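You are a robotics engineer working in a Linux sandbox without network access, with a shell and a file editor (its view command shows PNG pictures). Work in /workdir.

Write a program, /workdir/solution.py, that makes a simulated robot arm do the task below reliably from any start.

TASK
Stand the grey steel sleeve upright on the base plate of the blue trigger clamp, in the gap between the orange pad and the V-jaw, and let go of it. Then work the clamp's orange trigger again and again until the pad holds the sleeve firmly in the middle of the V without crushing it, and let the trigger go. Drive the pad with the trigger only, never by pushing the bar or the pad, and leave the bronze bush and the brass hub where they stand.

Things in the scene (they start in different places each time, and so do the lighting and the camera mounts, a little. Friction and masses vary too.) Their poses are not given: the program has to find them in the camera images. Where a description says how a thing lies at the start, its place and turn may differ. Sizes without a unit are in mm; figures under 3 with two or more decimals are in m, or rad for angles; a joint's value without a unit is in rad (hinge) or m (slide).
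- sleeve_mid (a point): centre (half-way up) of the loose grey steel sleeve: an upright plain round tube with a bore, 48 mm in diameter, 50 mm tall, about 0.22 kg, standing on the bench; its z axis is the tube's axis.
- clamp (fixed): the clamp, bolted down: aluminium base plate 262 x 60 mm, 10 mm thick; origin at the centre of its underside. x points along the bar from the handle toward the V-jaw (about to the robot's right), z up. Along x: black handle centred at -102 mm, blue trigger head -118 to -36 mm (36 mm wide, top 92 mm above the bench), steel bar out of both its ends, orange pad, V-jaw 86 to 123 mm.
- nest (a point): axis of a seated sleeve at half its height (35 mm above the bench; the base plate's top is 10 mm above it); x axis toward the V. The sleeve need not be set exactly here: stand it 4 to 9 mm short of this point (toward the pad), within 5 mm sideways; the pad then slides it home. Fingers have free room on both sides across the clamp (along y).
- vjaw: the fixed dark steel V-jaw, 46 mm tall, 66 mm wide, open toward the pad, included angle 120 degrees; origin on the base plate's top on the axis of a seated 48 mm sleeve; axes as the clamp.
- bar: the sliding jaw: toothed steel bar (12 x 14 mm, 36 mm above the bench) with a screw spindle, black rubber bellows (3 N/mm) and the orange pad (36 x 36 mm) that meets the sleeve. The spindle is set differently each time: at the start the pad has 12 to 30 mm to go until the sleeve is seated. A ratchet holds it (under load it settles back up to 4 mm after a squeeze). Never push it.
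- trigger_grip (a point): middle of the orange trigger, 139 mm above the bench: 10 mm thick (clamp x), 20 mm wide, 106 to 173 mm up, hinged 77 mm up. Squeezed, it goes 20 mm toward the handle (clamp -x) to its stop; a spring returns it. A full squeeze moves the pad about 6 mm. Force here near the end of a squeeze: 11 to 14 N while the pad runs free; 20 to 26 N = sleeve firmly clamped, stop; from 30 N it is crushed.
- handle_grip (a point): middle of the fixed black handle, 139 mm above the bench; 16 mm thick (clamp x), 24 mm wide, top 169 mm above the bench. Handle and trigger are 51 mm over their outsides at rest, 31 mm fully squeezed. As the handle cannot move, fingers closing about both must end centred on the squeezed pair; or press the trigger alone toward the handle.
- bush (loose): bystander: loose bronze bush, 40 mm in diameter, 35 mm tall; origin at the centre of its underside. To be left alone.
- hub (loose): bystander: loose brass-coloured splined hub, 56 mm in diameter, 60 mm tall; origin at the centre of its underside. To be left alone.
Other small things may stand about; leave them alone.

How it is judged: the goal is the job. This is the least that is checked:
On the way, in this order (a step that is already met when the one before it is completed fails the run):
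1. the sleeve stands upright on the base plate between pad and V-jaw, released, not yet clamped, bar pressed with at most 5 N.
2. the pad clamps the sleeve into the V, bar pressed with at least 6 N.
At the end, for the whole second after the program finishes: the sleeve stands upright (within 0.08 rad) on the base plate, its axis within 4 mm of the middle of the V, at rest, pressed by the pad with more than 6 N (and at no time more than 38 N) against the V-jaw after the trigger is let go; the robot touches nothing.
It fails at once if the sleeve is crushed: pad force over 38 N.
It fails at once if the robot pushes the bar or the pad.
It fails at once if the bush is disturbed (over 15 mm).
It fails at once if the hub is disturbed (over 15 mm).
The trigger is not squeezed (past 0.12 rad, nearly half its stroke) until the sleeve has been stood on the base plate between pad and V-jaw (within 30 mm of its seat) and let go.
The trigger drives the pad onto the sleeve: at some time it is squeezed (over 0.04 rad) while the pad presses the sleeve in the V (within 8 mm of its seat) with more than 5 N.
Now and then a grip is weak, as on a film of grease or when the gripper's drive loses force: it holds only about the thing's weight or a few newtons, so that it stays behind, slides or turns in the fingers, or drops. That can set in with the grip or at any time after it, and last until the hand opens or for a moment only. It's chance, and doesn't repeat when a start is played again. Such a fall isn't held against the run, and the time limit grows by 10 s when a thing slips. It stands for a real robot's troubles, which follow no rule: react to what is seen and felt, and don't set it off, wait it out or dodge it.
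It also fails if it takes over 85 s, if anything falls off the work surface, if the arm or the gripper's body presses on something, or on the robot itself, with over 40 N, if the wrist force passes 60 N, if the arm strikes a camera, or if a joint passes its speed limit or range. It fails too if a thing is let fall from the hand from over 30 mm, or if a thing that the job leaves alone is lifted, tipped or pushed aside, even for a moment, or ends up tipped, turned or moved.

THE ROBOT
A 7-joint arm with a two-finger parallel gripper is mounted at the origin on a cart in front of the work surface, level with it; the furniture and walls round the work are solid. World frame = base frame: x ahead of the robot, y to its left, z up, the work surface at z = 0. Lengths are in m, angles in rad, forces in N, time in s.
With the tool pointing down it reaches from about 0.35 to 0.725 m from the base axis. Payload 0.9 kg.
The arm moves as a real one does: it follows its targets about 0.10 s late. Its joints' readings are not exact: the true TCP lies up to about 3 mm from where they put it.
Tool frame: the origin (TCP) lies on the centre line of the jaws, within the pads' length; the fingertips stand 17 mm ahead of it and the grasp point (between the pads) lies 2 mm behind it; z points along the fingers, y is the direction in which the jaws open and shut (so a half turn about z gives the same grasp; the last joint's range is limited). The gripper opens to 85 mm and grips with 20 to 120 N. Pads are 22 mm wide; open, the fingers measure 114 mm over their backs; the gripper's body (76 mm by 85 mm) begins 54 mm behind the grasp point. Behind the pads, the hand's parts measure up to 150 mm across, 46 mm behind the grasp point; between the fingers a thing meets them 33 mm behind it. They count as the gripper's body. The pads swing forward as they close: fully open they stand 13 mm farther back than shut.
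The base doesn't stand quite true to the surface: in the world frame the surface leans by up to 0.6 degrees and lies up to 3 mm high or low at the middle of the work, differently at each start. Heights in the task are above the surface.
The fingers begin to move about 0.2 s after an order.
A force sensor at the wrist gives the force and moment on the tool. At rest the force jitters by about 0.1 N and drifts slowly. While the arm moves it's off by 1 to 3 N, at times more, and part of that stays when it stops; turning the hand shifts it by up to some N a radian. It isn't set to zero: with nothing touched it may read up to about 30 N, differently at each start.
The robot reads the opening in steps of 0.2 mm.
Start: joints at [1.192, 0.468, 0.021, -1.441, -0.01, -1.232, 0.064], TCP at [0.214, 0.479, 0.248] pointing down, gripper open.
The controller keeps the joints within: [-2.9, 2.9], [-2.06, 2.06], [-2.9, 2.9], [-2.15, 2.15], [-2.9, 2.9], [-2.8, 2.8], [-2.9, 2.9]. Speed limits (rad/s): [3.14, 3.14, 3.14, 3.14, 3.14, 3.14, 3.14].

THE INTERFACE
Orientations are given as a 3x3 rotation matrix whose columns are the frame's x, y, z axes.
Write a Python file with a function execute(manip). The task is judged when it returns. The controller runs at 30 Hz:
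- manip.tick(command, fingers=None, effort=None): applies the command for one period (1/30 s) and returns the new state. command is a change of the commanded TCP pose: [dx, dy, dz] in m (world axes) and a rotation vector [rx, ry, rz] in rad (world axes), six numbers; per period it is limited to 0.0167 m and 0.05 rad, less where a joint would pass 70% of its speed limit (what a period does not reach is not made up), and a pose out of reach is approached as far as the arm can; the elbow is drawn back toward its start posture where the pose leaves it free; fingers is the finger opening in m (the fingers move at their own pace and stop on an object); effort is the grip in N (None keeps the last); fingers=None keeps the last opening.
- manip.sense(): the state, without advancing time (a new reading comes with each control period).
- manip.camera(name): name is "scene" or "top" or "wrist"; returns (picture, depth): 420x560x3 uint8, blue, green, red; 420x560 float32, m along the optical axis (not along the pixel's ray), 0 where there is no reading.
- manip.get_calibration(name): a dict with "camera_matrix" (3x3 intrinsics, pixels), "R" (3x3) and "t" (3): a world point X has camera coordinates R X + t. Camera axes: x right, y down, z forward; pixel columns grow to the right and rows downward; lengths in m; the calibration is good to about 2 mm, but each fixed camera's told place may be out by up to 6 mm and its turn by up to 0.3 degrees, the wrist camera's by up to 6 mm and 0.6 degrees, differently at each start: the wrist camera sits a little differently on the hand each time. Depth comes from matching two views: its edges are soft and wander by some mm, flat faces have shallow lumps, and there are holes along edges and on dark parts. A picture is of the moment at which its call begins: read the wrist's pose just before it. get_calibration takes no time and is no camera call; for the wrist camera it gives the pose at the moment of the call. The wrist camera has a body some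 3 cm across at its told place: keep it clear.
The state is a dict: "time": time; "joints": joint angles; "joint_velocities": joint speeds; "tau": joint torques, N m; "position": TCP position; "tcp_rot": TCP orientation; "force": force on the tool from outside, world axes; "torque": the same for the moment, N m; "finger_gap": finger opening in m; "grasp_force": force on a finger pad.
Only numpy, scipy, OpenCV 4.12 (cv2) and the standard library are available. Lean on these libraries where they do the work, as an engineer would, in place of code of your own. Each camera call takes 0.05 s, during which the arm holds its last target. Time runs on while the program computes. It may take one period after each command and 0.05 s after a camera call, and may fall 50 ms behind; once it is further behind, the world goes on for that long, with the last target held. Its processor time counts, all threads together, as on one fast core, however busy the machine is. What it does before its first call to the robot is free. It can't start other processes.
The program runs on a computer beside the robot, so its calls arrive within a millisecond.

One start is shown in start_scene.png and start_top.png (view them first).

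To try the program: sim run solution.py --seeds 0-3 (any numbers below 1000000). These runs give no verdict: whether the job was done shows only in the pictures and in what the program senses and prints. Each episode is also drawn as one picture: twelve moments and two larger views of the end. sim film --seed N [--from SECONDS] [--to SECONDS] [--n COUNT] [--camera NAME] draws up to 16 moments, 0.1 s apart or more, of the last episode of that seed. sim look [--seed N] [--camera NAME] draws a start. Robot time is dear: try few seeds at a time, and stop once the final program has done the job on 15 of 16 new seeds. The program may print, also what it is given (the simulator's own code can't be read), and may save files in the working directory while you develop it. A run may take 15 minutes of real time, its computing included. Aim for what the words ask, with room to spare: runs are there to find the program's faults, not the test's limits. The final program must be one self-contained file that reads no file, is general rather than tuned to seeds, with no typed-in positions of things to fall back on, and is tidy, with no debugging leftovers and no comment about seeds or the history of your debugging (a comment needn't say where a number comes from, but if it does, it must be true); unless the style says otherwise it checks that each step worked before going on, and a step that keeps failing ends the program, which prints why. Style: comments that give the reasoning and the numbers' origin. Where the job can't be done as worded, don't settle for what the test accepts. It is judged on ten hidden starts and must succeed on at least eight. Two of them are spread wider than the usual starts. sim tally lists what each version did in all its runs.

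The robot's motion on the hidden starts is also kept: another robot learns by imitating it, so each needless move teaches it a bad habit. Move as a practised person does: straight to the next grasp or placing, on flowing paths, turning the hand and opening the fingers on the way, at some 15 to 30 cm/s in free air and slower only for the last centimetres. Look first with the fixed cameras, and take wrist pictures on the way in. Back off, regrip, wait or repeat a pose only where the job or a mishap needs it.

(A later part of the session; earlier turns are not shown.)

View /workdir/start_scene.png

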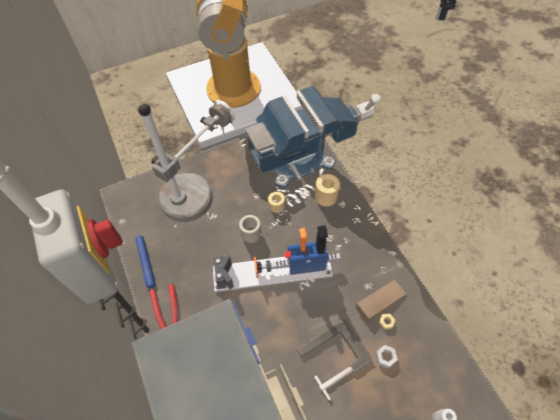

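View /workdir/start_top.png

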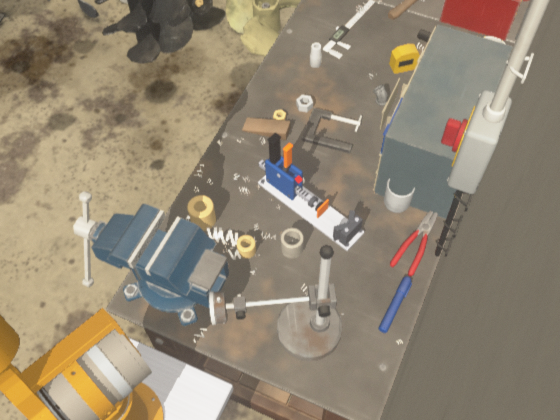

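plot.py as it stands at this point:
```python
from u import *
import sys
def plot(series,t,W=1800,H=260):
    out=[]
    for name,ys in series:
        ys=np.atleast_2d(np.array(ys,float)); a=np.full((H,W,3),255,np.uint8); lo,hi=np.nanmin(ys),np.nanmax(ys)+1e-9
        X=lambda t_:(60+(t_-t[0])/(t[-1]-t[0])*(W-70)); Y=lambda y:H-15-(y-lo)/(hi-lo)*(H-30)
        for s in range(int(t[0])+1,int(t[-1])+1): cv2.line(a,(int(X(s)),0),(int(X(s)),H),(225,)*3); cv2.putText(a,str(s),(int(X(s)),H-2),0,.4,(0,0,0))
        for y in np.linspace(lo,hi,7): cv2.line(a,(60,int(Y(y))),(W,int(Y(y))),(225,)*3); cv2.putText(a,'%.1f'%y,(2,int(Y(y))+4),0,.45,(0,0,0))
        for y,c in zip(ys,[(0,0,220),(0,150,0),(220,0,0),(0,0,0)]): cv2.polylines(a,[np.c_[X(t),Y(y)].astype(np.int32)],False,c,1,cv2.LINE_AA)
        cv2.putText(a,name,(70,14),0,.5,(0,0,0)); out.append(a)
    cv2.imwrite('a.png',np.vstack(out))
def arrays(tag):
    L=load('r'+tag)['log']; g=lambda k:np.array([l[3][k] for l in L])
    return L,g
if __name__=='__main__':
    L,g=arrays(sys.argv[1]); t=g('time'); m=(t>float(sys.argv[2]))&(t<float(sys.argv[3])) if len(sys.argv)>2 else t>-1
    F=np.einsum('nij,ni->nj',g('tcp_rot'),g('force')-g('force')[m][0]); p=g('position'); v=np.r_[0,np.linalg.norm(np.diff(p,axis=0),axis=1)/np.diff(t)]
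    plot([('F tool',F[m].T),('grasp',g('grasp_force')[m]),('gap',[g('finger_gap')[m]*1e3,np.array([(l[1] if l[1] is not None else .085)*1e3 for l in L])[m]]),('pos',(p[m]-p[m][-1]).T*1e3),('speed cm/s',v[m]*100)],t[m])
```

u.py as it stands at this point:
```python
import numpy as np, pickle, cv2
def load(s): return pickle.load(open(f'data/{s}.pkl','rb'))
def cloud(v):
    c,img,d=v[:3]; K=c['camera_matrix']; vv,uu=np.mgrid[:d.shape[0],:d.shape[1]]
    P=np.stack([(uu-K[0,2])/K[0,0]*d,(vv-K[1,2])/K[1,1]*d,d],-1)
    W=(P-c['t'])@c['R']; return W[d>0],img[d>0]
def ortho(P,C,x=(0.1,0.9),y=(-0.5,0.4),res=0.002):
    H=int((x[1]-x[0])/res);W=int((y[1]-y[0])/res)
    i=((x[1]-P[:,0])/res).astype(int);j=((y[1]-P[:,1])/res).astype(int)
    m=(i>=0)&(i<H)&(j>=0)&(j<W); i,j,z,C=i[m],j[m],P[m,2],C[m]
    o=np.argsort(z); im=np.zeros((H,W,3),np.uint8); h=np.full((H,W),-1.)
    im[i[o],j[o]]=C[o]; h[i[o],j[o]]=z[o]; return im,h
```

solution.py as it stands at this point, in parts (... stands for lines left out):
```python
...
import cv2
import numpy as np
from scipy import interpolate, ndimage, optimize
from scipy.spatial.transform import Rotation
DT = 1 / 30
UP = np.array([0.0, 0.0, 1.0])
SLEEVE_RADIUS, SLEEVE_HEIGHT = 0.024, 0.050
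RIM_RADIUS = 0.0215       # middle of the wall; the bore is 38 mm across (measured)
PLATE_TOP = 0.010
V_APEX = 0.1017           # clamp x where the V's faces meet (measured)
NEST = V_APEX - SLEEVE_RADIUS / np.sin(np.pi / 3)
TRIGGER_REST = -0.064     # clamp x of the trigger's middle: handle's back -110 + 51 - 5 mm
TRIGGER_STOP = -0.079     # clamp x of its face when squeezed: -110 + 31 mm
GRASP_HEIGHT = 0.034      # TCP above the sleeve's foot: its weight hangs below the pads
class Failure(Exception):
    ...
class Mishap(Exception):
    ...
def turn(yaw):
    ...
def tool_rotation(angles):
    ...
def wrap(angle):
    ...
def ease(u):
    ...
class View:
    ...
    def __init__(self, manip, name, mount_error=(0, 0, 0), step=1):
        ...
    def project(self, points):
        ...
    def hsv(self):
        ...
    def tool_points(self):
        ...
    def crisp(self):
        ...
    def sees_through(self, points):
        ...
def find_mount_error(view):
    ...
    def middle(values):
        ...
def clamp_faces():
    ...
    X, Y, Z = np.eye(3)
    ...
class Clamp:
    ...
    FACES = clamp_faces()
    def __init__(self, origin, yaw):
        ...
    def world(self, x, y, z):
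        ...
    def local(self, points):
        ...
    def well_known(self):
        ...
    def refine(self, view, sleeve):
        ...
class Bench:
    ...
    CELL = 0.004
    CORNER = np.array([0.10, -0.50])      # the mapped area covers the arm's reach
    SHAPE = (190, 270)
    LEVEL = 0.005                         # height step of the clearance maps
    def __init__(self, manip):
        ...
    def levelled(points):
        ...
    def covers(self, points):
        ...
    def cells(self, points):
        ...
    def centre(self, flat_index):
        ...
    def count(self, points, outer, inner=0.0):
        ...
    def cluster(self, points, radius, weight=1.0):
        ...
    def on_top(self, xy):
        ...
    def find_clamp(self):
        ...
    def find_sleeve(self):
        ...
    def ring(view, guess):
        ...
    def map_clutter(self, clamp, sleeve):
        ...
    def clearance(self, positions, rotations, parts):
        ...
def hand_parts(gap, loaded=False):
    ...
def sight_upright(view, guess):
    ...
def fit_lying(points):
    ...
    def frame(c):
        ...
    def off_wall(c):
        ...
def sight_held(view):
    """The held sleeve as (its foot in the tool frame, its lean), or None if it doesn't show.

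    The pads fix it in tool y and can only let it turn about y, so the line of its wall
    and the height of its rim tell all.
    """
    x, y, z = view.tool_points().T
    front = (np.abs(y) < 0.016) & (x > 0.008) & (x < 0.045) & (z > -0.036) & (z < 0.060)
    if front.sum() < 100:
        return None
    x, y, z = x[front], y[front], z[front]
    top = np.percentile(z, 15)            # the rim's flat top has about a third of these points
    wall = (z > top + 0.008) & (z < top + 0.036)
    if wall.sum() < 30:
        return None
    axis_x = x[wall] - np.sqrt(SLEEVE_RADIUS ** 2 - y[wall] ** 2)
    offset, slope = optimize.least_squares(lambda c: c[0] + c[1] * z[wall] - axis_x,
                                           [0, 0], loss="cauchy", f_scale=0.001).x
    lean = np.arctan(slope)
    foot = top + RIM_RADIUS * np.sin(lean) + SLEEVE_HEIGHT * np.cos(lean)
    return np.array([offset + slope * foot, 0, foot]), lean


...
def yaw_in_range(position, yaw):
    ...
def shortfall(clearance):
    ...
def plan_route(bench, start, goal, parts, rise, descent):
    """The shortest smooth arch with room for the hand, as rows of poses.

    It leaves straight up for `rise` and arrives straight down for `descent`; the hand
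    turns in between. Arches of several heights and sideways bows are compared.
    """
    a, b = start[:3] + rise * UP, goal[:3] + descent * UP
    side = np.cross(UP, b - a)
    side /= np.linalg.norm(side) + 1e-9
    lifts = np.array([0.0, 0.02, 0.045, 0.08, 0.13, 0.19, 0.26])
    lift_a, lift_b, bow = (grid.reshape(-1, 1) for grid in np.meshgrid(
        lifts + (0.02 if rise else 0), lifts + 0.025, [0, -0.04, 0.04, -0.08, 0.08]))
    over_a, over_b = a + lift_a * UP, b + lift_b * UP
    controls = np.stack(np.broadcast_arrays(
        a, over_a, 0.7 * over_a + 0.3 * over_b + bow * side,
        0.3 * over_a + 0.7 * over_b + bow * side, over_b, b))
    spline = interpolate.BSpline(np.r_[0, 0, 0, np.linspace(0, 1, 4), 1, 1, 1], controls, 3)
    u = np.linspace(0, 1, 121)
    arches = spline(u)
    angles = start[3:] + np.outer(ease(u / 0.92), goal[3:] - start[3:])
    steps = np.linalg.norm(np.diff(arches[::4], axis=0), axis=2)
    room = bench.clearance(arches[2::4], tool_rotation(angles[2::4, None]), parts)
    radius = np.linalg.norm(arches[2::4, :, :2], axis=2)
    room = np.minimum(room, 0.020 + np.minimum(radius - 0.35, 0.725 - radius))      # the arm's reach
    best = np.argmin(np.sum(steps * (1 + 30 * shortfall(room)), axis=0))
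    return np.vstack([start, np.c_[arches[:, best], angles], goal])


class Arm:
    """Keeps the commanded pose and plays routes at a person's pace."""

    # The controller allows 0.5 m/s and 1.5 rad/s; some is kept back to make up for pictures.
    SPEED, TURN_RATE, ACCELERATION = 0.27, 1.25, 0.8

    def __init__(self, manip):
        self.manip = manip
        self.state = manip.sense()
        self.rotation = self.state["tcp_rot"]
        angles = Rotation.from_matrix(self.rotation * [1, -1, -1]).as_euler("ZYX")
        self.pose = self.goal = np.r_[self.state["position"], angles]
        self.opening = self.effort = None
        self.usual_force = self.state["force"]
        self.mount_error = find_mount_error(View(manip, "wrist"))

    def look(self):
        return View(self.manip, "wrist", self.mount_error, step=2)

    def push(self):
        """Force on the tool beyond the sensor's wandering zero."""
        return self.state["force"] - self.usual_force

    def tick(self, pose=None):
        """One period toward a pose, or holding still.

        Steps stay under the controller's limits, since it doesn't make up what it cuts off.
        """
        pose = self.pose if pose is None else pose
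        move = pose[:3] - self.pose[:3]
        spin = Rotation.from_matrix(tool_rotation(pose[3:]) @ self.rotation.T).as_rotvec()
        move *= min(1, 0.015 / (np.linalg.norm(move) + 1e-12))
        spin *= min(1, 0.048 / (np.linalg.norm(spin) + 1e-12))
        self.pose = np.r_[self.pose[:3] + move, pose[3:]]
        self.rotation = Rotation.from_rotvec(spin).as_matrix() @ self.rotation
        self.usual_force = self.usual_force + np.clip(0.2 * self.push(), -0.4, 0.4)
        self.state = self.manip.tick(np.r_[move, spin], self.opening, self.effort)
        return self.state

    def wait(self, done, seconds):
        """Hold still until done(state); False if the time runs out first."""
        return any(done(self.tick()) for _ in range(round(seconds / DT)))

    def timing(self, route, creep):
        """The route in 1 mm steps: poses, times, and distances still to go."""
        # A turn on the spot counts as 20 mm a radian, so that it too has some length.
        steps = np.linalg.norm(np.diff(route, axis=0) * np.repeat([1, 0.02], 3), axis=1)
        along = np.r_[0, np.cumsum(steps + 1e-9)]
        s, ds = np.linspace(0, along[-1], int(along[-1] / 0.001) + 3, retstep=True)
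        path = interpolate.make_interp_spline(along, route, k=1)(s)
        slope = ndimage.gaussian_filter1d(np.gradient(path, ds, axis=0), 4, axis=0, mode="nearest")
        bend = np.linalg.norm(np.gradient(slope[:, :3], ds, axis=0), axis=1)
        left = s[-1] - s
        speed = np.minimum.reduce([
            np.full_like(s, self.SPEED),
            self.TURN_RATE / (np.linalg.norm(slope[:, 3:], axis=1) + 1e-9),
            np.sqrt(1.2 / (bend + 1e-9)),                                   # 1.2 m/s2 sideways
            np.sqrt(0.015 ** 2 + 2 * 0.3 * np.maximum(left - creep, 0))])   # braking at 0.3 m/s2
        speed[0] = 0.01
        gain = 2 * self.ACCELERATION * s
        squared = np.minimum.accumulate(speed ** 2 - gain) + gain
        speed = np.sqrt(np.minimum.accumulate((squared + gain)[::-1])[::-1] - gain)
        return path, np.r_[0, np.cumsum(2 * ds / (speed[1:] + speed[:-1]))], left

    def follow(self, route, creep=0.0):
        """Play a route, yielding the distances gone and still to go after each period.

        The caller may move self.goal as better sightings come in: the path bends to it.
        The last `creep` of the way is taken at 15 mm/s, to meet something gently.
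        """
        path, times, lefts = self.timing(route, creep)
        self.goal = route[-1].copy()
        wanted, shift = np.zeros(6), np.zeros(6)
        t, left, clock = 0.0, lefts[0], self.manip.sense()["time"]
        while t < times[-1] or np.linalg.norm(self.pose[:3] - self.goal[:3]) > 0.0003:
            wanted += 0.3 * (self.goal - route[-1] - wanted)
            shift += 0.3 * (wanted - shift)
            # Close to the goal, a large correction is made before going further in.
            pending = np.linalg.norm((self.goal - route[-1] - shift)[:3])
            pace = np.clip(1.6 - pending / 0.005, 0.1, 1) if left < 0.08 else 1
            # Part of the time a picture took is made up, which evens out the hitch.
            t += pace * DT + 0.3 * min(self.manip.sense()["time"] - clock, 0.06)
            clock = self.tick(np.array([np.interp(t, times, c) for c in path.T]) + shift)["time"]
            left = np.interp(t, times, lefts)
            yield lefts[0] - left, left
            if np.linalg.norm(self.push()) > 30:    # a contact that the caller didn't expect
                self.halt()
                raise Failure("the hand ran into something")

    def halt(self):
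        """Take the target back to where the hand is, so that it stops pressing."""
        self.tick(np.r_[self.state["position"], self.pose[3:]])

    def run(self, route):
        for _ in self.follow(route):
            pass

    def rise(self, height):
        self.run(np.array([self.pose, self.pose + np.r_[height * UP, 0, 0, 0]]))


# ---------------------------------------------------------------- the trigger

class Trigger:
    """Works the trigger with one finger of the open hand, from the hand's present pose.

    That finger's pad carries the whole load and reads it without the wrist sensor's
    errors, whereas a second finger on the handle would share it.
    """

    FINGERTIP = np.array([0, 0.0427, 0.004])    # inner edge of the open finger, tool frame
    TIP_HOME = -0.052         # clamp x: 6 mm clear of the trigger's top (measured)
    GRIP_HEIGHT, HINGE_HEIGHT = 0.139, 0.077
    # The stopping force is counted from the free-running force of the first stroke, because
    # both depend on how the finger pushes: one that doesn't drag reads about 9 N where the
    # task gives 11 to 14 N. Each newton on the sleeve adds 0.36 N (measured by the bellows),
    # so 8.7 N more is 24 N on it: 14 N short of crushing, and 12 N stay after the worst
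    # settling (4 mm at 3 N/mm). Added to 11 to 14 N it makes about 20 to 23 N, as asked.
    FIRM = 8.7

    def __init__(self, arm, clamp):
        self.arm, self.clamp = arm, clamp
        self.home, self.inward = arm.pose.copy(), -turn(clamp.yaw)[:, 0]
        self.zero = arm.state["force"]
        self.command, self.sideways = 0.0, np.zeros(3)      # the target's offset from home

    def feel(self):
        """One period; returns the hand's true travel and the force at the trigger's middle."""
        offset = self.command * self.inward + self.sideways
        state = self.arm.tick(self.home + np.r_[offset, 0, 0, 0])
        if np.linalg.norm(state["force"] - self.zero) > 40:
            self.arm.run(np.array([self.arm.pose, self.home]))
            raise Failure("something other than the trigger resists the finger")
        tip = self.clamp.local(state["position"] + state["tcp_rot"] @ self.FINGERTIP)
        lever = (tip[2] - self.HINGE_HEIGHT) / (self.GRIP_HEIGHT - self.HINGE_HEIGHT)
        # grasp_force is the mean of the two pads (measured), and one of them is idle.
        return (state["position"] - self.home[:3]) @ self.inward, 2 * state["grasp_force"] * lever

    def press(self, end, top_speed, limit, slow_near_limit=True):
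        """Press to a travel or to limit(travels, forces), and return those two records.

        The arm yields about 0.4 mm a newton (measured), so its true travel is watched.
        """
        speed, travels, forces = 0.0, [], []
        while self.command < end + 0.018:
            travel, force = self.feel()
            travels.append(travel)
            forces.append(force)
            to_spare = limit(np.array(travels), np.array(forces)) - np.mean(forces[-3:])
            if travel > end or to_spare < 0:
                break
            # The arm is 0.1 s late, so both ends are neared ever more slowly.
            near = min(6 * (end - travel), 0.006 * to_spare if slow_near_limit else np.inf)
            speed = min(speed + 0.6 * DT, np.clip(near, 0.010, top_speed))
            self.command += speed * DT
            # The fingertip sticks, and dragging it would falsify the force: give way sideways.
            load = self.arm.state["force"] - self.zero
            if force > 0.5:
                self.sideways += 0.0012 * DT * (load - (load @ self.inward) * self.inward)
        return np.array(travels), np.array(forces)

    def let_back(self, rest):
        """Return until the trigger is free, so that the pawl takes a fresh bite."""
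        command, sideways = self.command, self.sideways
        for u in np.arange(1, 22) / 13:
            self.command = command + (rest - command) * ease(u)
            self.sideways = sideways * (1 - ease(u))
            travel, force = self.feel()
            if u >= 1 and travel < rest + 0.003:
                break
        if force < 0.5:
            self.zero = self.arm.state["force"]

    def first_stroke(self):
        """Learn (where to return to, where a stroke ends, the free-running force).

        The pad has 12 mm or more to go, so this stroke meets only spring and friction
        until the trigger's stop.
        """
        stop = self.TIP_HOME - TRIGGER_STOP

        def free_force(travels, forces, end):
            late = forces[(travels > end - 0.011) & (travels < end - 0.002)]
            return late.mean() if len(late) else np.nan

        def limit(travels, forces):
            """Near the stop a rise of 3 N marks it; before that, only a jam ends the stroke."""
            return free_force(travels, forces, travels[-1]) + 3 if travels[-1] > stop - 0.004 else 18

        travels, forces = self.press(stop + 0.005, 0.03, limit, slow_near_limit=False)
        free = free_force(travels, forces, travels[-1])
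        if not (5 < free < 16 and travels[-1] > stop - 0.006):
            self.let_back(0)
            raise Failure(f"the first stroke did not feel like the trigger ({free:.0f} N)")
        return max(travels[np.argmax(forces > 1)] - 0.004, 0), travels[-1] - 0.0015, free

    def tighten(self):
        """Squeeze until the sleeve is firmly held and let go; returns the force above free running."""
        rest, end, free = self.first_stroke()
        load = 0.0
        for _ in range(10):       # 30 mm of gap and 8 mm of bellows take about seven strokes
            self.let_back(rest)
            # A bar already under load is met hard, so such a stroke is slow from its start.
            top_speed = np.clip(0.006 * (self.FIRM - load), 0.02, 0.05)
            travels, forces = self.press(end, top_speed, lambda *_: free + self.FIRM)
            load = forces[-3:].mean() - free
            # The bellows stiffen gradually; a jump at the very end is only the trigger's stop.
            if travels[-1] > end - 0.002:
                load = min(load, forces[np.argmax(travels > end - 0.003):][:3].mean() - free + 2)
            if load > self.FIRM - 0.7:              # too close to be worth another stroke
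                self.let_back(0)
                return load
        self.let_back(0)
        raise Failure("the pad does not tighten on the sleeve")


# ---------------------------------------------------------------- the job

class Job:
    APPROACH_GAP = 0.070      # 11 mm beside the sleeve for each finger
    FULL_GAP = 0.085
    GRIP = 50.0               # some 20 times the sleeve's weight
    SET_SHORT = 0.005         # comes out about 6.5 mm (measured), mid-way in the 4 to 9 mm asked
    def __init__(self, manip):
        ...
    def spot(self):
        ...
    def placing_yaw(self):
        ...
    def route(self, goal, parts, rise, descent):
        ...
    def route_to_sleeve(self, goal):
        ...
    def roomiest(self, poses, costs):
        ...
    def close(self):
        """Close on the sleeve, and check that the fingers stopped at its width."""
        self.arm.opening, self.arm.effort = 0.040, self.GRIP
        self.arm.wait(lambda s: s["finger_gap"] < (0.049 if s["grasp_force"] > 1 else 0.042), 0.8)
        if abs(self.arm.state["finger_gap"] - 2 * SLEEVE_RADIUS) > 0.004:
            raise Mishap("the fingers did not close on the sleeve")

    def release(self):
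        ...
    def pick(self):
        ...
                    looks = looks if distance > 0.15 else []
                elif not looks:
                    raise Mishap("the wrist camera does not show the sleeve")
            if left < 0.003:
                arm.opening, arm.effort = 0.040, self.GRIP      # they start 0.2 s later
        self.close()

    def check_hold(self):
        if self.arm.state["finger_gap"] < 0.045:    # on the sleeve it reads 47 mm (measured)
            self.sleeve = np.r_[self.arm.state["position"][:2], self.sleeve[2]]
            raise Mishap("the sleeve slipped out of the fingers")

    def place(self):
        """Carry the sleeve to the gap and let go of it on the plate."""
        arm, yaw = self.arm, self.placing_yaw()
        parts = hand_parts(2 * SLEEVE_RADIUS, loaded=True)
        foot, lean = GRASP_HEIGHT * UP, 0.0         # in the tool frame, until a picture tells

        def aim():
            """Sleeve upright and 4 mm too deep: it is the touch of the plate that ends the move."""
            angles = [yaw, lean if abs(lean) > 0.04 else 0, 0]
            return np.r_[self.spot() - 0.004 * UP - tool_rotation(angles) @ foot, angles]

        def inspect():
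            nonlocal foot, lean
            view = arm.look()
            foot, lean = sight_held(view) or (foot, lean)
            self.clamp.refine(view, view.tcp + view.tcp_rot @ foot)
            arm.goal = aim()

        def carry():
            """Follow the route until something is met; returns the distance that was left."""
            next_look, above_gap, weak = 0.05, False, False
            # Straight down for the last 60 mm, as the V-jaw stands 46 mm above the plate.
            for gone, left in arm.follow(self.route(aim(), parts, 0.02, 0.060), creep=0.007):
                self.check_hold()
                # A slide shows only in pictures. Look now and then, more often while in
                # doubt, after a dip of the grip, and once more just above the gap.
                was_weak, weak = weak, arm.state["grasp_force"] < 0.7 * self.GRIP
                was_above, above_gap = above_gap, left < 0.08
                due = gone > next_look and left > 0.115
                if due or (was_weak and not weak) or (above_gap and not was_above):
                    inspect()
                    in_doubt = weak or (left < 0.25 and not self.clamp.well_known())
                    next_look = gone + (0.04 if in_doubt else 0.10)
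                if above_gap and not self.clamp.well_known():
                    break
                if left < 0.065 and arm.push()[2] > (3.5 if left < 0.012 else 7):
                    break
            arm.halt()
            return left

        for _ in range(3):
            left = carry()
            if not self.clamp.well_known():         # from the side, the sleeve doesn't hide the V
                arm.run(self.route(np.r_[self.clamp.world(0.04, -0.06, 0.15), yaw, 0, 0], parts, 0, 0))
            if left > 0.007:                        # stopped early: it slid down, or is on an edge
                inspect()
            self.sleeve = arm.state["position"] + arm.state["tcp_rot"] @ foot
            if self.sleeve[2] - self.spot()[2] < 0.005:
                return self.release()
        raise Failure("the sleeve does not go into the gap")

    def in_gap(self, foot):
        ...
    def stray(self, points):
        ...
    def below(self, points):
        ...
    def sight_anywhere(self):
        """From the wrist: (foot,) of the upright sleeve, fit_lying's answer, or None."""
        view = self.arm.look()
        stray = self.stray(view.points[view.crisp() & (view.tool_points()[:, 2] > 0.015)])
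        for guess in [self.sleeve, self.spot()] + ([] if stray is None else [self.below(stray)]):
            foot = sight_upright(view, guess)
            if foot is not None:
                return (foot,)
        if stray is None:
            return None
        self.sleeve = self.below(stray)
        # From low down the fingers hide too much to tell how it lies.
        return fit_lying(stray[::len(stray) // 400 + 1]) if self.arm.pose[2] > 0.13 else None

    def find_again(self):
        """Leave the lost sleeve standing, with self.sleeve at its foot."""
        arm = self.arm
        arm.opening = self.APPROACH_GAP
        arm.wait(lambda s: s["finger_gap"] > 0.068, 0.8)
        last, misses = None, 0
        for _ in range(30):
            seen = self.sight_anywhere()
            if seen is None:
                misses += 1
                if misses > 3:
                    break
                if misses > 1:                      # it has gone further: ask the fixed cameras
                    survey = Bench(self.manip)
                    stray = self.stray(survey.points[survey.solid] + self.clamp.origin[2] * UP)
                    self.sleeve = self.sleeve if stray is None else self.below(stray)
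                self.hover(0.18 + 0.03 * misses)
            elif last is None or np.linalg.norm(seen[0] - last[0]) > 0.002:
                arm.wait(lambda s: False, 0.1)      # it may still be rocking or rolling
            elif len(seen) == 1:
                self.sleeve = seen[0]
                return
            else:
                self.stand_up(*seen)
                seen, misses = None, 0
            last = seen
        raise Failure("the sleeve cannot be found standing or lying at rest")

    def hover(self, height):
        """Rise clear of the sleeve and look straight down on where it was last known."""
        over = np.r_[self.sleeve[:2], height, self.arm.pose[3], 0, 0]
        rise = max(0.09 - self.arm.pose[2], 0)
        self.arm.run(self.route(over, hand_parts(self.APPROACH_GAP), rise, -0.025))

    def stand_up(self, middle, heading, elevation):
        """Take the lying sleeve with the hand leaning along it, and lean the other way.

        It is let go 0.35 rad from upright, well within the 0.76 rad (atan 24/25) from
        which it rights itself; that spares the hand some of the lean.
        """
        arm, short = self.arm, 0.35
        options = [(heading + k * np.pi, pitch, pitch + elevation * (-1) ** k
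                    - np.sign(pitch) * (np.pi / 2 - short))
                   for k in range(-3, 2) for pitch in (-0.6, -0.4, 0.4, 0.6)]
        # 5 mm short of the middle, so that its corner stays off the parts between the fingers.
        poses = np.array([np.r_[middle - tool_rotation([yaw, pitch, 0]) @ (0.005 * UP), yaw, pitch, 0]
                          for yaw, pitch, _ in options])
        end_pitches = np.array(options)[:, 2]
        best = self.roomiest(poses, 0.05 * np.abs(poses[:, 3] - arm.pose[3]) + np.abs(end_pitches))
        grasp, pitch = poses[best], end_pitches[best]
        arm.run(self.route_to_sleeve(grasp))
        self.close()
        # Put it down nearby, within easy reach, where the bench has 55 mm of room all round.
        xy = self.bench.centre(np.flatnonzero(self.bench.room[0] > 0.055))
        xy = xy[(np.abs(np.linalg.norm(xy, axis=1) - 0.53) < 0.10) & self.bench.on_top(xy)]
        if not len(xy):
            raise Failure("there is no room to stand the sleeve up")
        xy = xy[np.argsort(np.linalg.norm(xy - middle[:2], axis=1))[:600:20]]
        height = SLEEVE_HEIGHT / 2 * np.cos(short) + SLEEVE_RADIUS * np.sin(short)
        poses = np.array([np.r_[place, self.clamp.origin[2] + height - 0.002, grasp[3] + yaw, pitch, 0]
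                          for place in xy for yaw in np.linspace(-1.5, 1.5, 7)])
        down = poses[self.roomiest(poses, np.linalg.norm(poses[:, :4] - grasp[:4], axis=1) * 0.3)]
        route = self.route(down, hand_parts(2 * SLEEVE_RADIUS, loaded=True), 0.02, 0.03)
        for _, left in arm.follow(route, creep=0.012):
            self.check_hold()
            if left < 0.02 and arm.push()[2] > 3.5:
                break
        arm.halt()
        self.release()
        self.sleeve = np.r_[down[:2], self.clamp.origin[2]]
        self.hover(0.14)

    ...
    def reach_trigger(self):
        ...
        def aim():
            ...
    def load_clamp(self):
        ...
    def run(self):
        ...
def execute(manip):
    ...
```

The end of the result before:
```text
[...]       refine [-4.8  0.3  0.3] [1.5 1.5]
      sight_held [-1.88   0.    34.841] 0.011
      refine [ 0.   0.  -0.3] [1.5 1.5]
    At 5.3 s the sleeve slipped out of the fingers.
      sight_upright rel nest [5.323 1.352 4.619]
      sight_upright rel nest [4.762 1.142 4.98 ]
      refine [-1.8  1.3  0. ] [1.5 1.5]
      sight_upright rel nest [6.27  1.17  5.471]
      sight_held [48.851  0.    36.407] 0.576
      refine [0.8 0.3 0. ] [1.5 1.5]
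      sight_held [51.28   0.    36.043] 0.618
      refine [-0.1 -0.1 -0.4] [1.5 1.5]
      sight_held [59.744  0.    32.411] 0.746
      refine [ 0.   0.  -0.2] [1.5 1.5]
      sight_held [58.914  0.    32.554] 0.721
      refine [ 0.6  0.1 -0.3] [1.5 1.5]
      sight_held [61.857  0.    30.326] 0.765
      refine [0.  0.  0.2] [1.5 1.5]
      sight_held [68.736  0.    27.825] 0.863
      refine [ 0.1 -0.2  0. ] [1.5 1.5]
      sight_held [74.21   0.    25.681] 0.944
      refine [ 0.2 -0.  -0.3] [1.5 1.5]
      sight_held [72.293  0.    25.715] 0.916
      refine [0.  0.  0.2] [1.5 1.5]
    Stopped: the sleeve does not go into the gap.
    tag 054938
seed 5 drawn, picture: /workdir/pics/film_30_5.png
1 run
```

```bash
cd /workdir; python3 plot.py 054938 4 14; python3 - <<'E'
from u import *
P=[p for p in load('r054938')['pics'] if p[0]=='wrist'][4:16]
ims=[cv2.putText(p[2][1].copy(),'%.1f'%p[1]['time'],(5,30),0,1,(0,255,255),2) for p in P]
while len(ims)%4: ims.append(ims[0]*0)
cv2.imwrite('b.png',cv2.resize(np.vstack([np.hstack(ims[i:i+4]) for i in range(0,len(ims),4)]),None,fx=.8,fy=.8))
E
```

View /workdir/b.png

View /workdir/a.png

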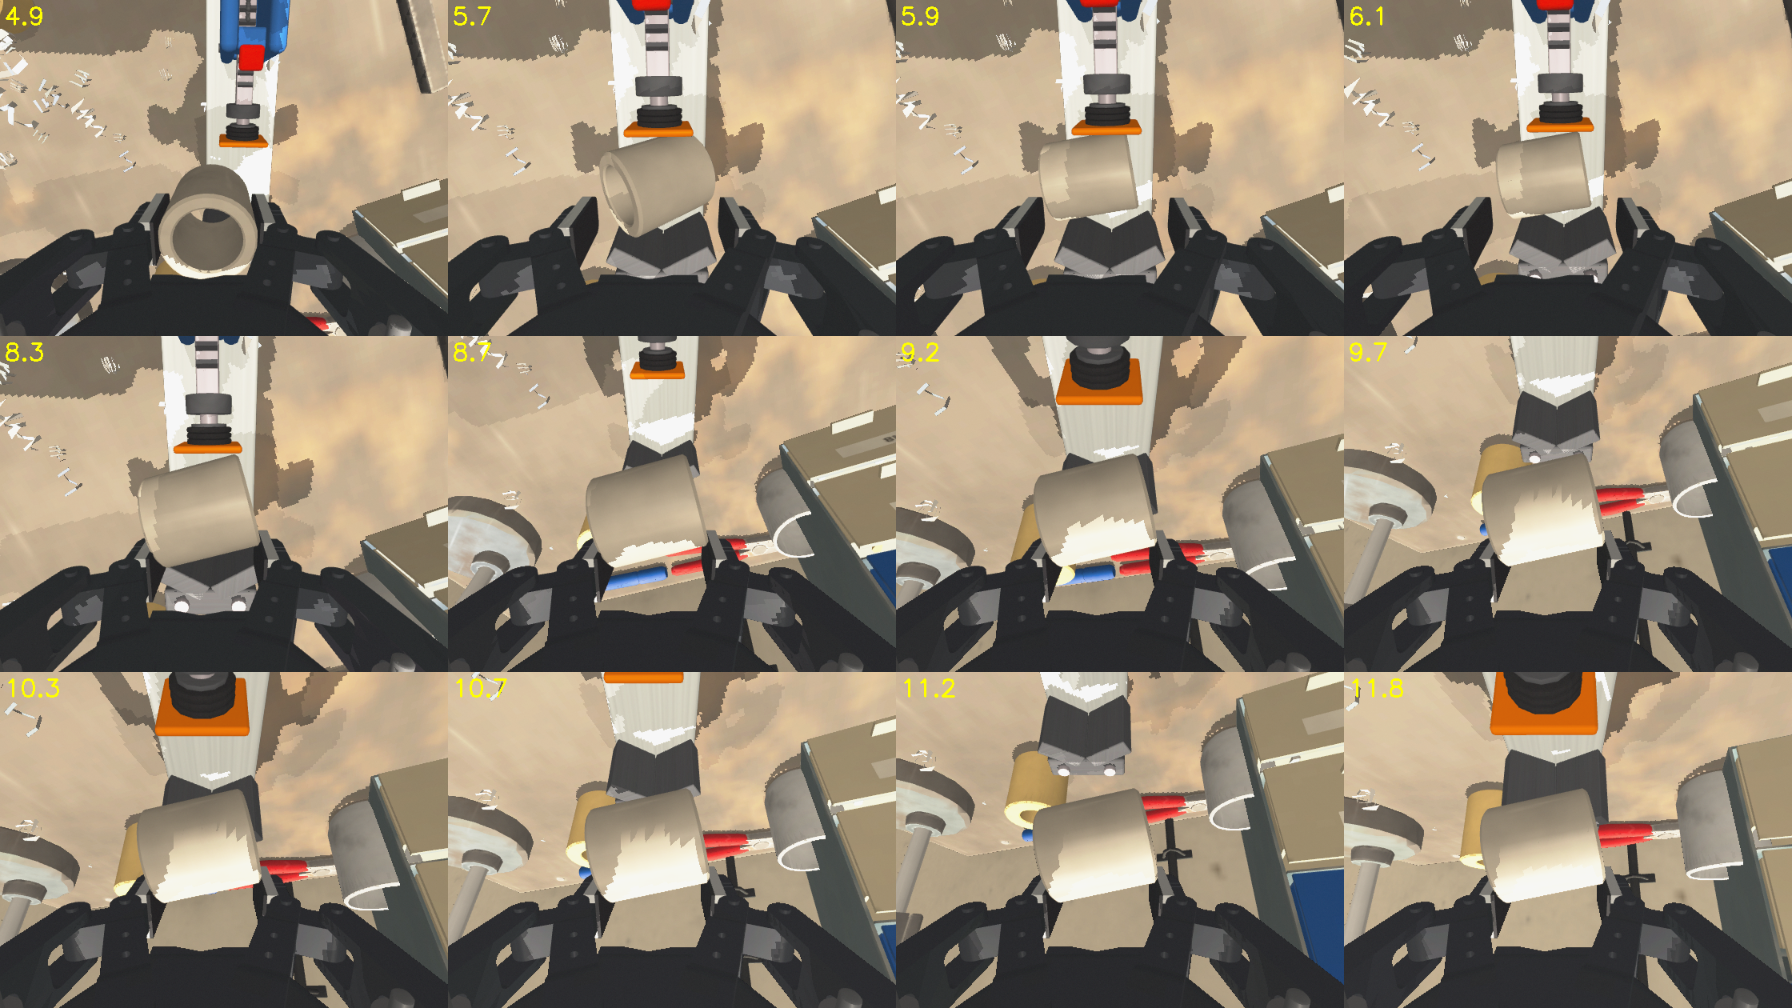

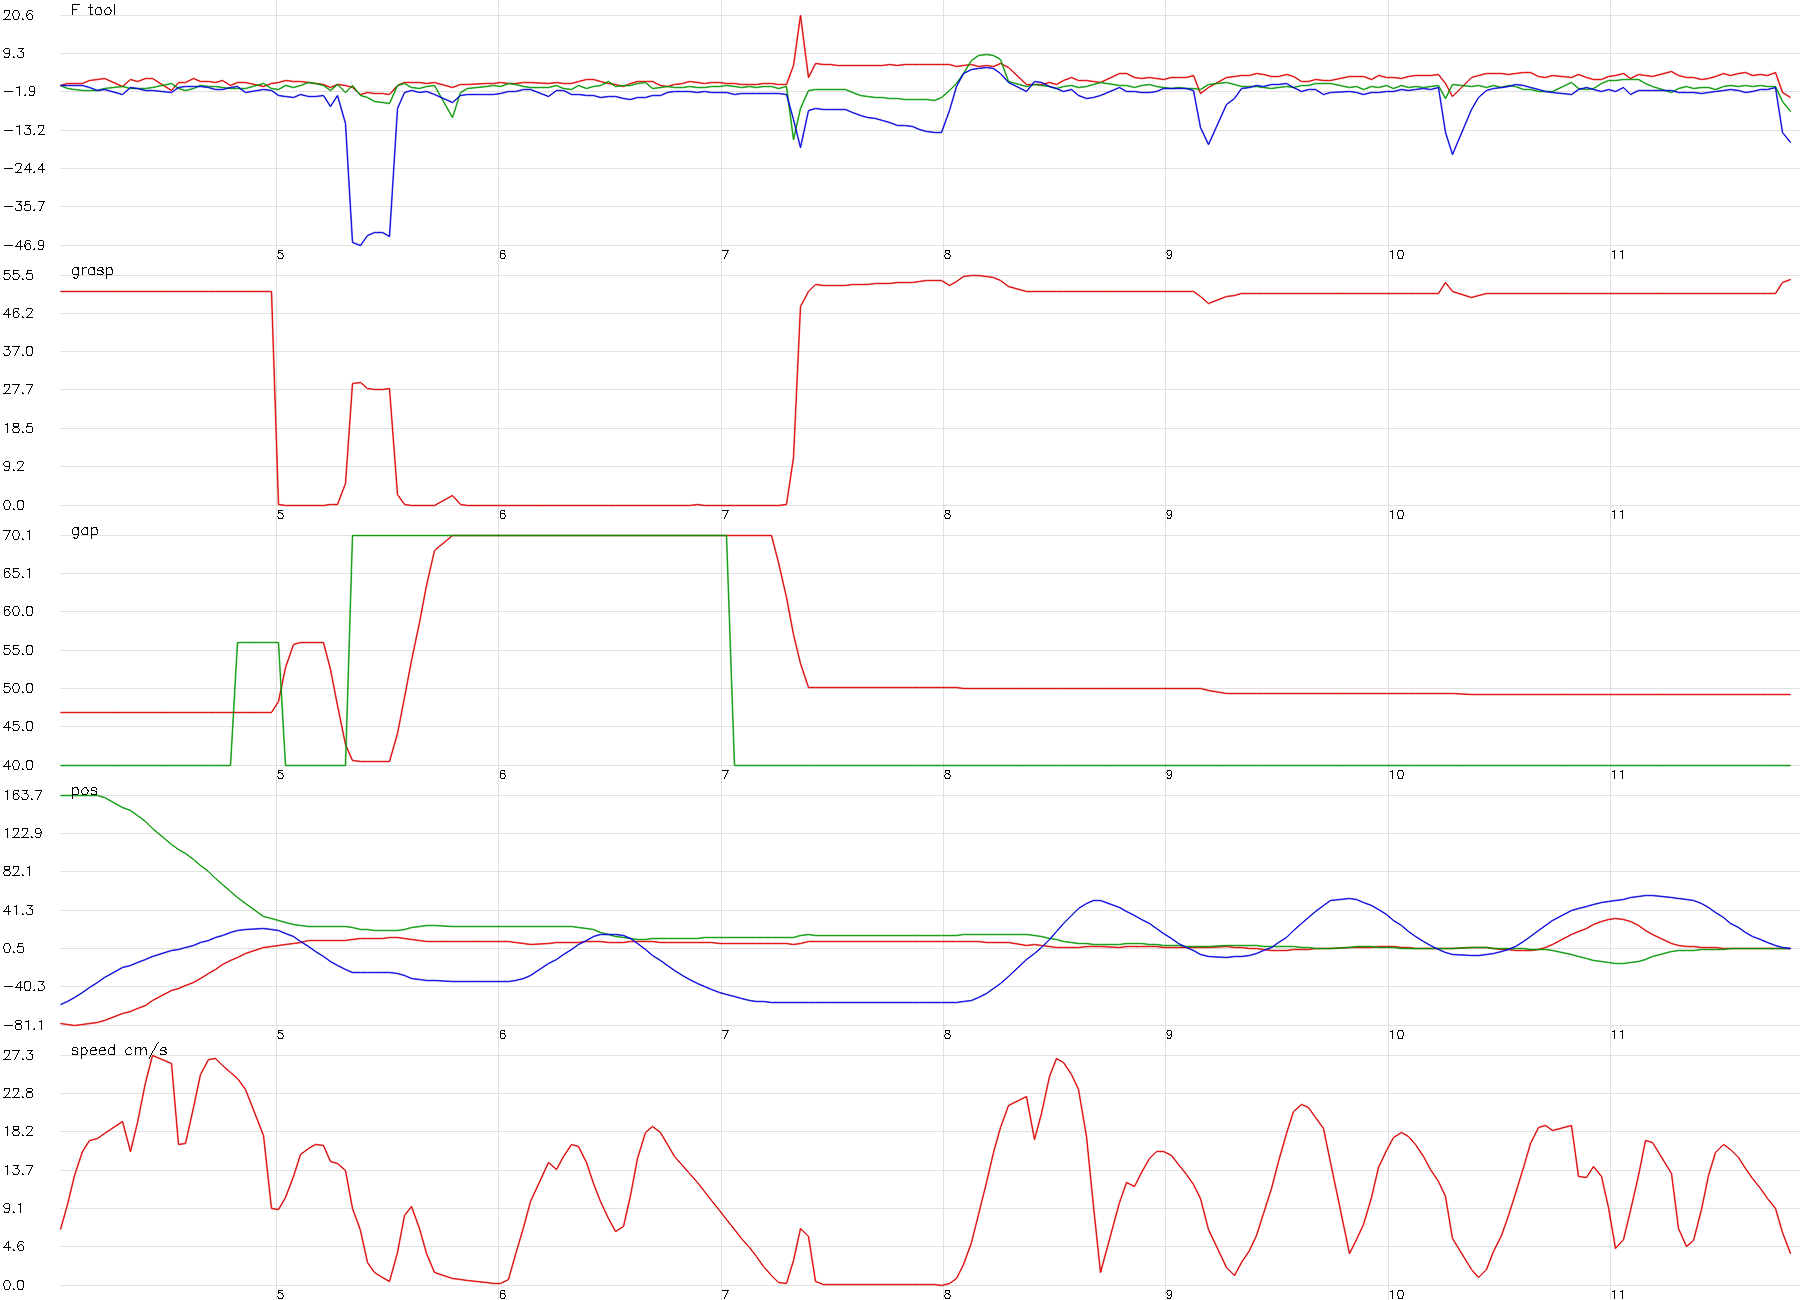

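```bash
cd /workdir; python3 - <<'E'
s=open('solution.py').read()
def rep(a,b):
    global s
    assert s.count(a)==1,a
    s=s.replace(a,b)
def between(a,b,new):
    global s
    i=s.index(a); j=s.index(b,i); s=s[:i]+new+s[j:]
rep("    return np.array([offset + slope * foot, 0, foot]), lean","    # The wall shows 1.5 mm too far from the camera (measured by where the sleeve is set down).\n    return np.array([offset + slope * foot + 0.0015, 0, foot]), lean")
rep("SET_SHORT = 0.005         # comes out about 6.5 mm (measured), mid-way in the 4 to 9 mm asked","SET_SHORT = 0.0065        # mid-way in the 4 to 9 mm asked; 5.5 mm or more stay to the pad")
between("    def check_hold","    def place(",'''    def check_hold(self):
        """Stop as soon as the pads feel nothing; if they then close further, it is gone."""
        arm = self.arm
        if arm.state["grasp_force"] < 0.5:
            arm.halt()
            arm.wait(lambda s: s["finger_gap"] < 0.045 or s["grasp_force"] > 5, 0.5)
        if arm.state["finger_gap"] < 0.045:         # on the sleeve it reads 47 mm (measured)
            arm.halt()
            self.sleeve = np.r_[arm.state["position"][:2], self.sleeve[2]]
            raise Mishap("the sleeve slipped out of the fingers")

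''')
rep('''            angles = [yaw, lean if abs(lean) > 0.04 else 0, 0]
''','''            # Pitched by more than 0.25 rad, the camera would come too near the trigger.
            angles = [yaw, np.clip(lean, -0.25, 0.25) if abs(lean) > 0.04 else 0, 0]
''')
between("        for guess in [self.sleeve, self.spot()]","    def find_again",'''        if stray is None:
            return None
        self.sleeve = self.below(stray)
        # Lying is tried first: next to the V-jaw, its crest can pass for part of a rim.
        lying = fit_lying(stray[::len(stray) // 400 + 1])
        if lying is not None:       # from low down the fingers may hide one of its ends
            return lying if self.arm.pose[2] > 0.13 else None
        foot = sight_upright(view, self.sleeve)
        return None if foot is None else (foot,)

''')
between("    def stand_up(","        # Put it down nearby",'''    def stand_up(self, middle, heading, elevation):
        """Take the lying sleeve with the hand leaning along it, and lean the other way.

        It is let go 0.35 rad from upright, well within the 0.76 rad (atan 24/25) from
        which it rights itself; that spares the hand some of the lean. Where there is no
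        room beside it, it is taken by its ends and only laid in the open for the next try.
        """
        arm, short = self.arm, 0.35
        tipped = SLEEVE_HEIGHT / 2 * np.cos(short) + SLEEVE_RADIUS * np.sin(short)
        options = []                # grasp pose, then pitch and TCP height at letting go, cost
        for k in range(-3, 2):
            yaw = heading + k * np.pi
            for pitch in (-0.6, -0.4, 0.4, 0.6):
                # 5 mm short of the middle, so that its corner stays off the hand's inner parts.
                tcp = middle - tool_rotation([yaw, pitch, 0]) @ (0.005 * UP)
                last = pitch + elevation * (-1) ** k - np.sign(pitch) * (np.pi / 2 - short)
                options.append(np.r_[tcp, yaw, pitch, 0, last, tipped + 0.004, abs(last)])
            options.append(np.r_[middle + 0.008 * UP, yaw + np.pi / 2, 0, 0, 0, SLEEVE_RADIUS + 0.008, 1.2])
        options = np.array(options)
        best = options[self.roomiest(options[:, :6], options[:, 8] + 0.05 * np.abs(options[:, 3] - arm.pose[3]))]
        grasp, (pitch, height) = best[:6], best[6:8]
        arm.run(self.route_to_sleeve(grasp))
        self.close()
''')
rep('''            options.append(np.r_[middle + 0.008 * UP, yaw + np.pi / 2, 0, 0, 0, SLEEVE_RADIUS + 0.008, 1.2])
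        options = np.array(options)
        best = options[self.roomiest(options[:, :6], options[:, 8] + 0.05 * np.abs(options[:, 3] - arm.pose[3]))]
''','''            by_ends = np.r_[middle + 0.008 * UP, yaw + np.pi / 2, 0, 0]
            options.append(np.r_[by_ends, 0, SLEEVE_RADIUS + 0.008, 1.2])
        options = np.array(options)
        costs = options[:, 8] + 0.05 * np.abs(options[:, 3] - arm.pose[3])
        best = options[self.roomiest(options[:, :6], costs)]
''')
rep("        height = SLEEVE_HEIGHT / 2 * np.cos(short) + SLEEVE_RADIUS * np.sin(short)\n","")
rep("self.clamp.origin[2] + height - 0.002,","self.clamp.origin[2] + height - 0.006,")
rep("self.hover(0.14)","self.hover(0.15)")
rep("(0.049 if s[\"grasp_force\"] > 1 else 0.042)","(0.051 if s[\"grasp_force\"] > 1 else 0.042)")
open('solution.py','w').write(s)
E
mk(){ cat solution.py wrapdev.py | sed "s/INJECT=None/INJECT=$2/" > $1; }; mk i3.py '(0.95,0.2)'; mk i1.py '(0.0,0.3)'; sim run i3.py --seeds 5 | grep -v -e press -e refine; sim run i1.py --seeds 1 | grep -v -e press -e refine
```

```text
seed 5: ran (25.52 s, 0.24 s of it while the program computed)
  peaks (forces smoothed over 0.04 s; joint_speed as a share of its limit): {'wrist_N': 17.36, 'joint_speed': 0.43}
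  printed:
      sight_upright [ 0.488 -0.046 -0.002] [ 1.79   6.932 -2.403]
      sight_held [-0.184  0.    35.015] 0.014
      sight_held [-0.131  0.    35.244] 0.021
      sight_held [-0.266  0.    35.068] 0.015
    At 5.4 s the sleeve slipped out of the fingers.
      fit_lying None
      sight_upright [ 0.511 -0.1   -0.003] [-0.635 -0.171 -0.415]
      fit_lying None
      sight_upright [ 0.511 -0.1   -0.003] [-0.371 -0.122 -0.322]
      sight_upright [ 0.51  -0.1   -0.003] [-0.33  0.07  0.17]
      sight_held [-0.089  0.    34.434] 0.012
      sight_held [ 0.022  0.    34.512] 0.015
      sight_upright rel nest [-6.562 -0.176  9.583]
      sight_upright rel nest [-6.762  0.713  9.148]
      sight_upright rel nest [-1.276 -0.501  8.549]
    Sleeve clamped: trigger force 8.7 N above free running, sleeve seen 1.4 mm from the middle of the V.
    tag 054938
seed 5 drawn, picture: /workdir/pics/film_31_5.png
1 run
seed 1: ran (20.42 s, 0.26 s of it while the program computed)
  peaks (forces smoothed over 0.04 s; joint_speed as a share of its limit): {'wrist_N': 18.86, 'joint_speed': 0.42}
  printed:
      sight_upright None
      sight_upright [ 0.56  -0.157 -0.002] [ 4.218  1.208 -2.405]
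      sight_held [ 0.818  0.    45.751] -0.022
      sight_held [ 1.034  0.    45.502] -0.012
      sight_upright rel nest [-6.978  0.844  9.822]
      sight_upright rel nest [-7.646  1.498  9.416]
      sight_upright rel nest [-1.205  1.662  9.134]
    Sleeve clamped: trigger force 8.7 N above free running, sleeve seen 2.1 mm from the middle of the V.
    tag 037251
seed 1 drawn, picture: /workdir/pics/film_32_1.png
1 run
```

```bash
cd /workdir; mk(){ cat solution.py wrapdev.py | sed "s/INJECT=None/INJECT=$2/" > $1; }; mk i3.py '(1.05,0.2)'; mk i1.py '(1.2,0.2)'; sim run i3.py --seeds 5 | grep -v -e press -e refine; sim run i1.py --seeds 10 | grep -v -e press -e refine
```

```text
seed 5: ran (24.5 s, 0.23 s of it while the program computed)
  peaks (forces smoothed over 0.04 s; joint_speed as a share of its limit): {'wrist_N': 17.37, 'joint_speed': 0.43}
  printed:
      sight_upright [ 0.488 -0.046 -0.002] [ 1.687  6.908 -2.458]
      sight_held [-0.142  0.    34.974] 0.017
      sight_held [-0.15   0.    35.125] 0.017
      sight_held [-0.131  0.    35.037] 0.017
    At 5.5 s the sleeve slipped out of the fingers.
      fit_lying None
      sight_upright rel nest [-28.194   3.968   9.643]
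      fit_lying None
      sight_upright rel nest [-28.56    3.839   9.496]
      sight_upright rel nest [-26.651   3.731   9.938]
      sight_held [ 0.513  0.    35.434] 0.026
      sight_held [ 0.034  0.    34.755] 0.011
      sight_held [ 0.386  0.    35.076] 0.023
      sight_held [ 0.383  0.    35.028] 0.024
      sight_held [ 0.189  0.    34.952] 0.018
      sight_upright rel nest [-6.251 -0.134  9.554]
      sight_upright rel nest [-6.393  0.905  9.022]
      sight_upright rel nest [-1.416  0.865  8.607]
    Sleeve clamped: trigger force 8.1 N above free running, sleeve seen 1.7 mm from the middle of the V.
    tag 054938
seed 5 drawn, picture: /workdir/pics/film_33_5.png
1 run
seed 10: ran (24.02 s, 0.19 s of it while the program computed)
  peaks (forces smoothed over 0.04 s; joint_speed as a share of its limit): {'wrist_N': 18.21, 'joint_speed': 0.43}
  printed:
      sight_upright [ 0.545 -0.089 -0.001] [ 0.568  0.118 -0.702]
      sight_held [-0.87  0.   34.88] -0.005
      sight_held [-0.613  0.    34.896] 0.001
      sight_held [-0.684  0.    34.98 ] -0.0
      sight_held None
    At 5.9 s the sleeve slipped out of the fingers.
      fit_lying None
      sight_upright [ 0.574 -0.125 -0.001] [ 0.045 -0.417  0.189]
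      fit_lying None
      sight_upright [ 0.575 -0.125 -0.001] [ 0.711 -0.394  0.255]
      sight_upright [ 0.574 -0.125 -0.001] [-0.41   0.101 -0.164]
      sight_held [-0.467  0.    34.806] 0.003
      sight_held [-0.506  0.    34.877] 0.002
      sight_upright rel nest [-5.482  0.369  9.528]
      sight_upright rel nest [-6.973  1.851  9.024]
      sight_upright rel nest [-1.351  2.624  8.611]
    Sleeve clamped: trigger force 8.9 N above free running, sleeve seen 3.0 mm from the middle of the V.
    tag 081717
seed 10 drawn, picture: /workdir/pics/film_34_10.png
1 run
```

```bash
cd /workdir; python3 - <<'E'
s=open('solution.py').read()
a='''                was_above, above_gap = above_gap, left < 0.08
'''
assert s.count(a)==1
s=s.replace(a,a+'''                if weak and not was_weak:
                    print(f"At {arm.state['time']:.1f} s the grip went weak.")
''')
open('solution.py','w').write(s)
E
python3 -m pyflakes solution.py 2>/dev/null; grep -n "print(" solution.py; sim run solution.py --seeds 100-107
```

```text
816:                    print(f"At {arm.state['time']:.1f} s the grip went weak.")
994:                print(f"At {self.arm.state['time']:.1f} s {mishap}.")
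1007:        print(f"Sleeve clamped: trigger force {load:.1f} N above free running, "
1015:        print(f"Stopped: {failure}.")
seed 100: ran (19.28 s, 0.25 s of it while the program computed)
  peaks (forces smoothed over 0.04 s; joint_speed as a share of its limit): {'wrist_N': 16.71, 'joint_speed': 0.42}
  printed:
    Sleeve clamped: trigger force 8.7 N above free running, sleeve seen 1.9 mm from the middle of the V.
seed 101: ran (18.3 s, 0.25 s of it while the program computed)
  peaks (forces smoothed over 0.04 s; joint_speed as a share of its limit): {'wrist_N': 18.37, 'joint_speed': 0.43}
  printed:
    Sleeve clamped: trigger force 8.7 N above free running, sleeve seen 1.1 mm from the middle of the V.
seed 102: ran (18.67 s, 0.25 s of it while the program computed)
  peaks (forces smoothed over 0.04 s; joint_speed as a share of its limit): {'wrist_N': 18.56, 'joint_speed': 0.43}
  printed:
    Sleeve clamped: trigger force 8.7 N above free running, sleeve seen 0.5 mm from the middle of the V.
seed 103: ran (18.87 s, 0.27 s of it while the program computed)
  peaks (forces smoothed over 0.04 s; joint_speed as a share of its limit): {'wrist_N': 17.77, 'joint_speed': 0.43}
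  printed:
    Sleeve clamped: trigger force 8.8 N above free running, sleeve seen 1.3 mm from the middle of the V.
seed 104: ran (19.17 s, 0.31 s of it while the program computed)
  peaks (forces smoothed over 0.04 s; joint_speed as a share of its limit): {'wrist_N': 17.58, 'joint_speed': 0.43}
  printed:
    Sleeve clamped: trigger force 8.5 N above free running, sleeve seen 1.2 mm from the middle of the V.
seed 105: ran (20.64 s, 0.23 s of it while the program computed)
  peaks (forces smoothed over 0.04 s; joint_speed as a share of its limit): {'wrist_N': 19.57, 'joint_speed': 0.43}
  printed:
    Sleeve clamped: trigger force 8.5 N above free running, sleeve seen 2.1 mm from the middle of the V.
seed 106: ran (18.56 s, 0.26 s of it while the program computed)
  peaks (forces smoothed over 0.04 s; joint_speed as a share of its limit): {'wrist_N': 19.52, 'joint_speed': 0.43}
  printed:
    Sleeve clamped: trigger force 8.7 N above free running, sleeve seen 1.7 mm from the middle of the V.
seed 107: ran (20.04 s, 0.28 s of it while the program computed)
  peaks (forces smoothed over 0.04 s; joint_speed as a share of its limit): {'wrist_N': 19.49, 'joint_speed': 0.42}
  printed:
    Sleeve clamped: trigger force 8.9 N above free running, sleeve seen 1.8 mm from the middle of the V.
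seed 100 drawn, picture: /workdir/pics/film_42_100.png
seed 101 drawn, picture: /workdir/pics/film_42_101.png
seed 102 drawn, picture: /workdir/pics/film_42_102.png
seed 103 drawn, picture: /workdir/pics/film_42_103.png
seed 104 drawn, picture: /workdir/pics/film_42_104.png
seed 105 drawn, picture: /workdir/pics/film_42_105.png
seed 106 drawn, picture: /workdir/pics/film_42_106.png
seed 107 drawn, picture: /workdir/pics/film_42_107.png
8 run
```

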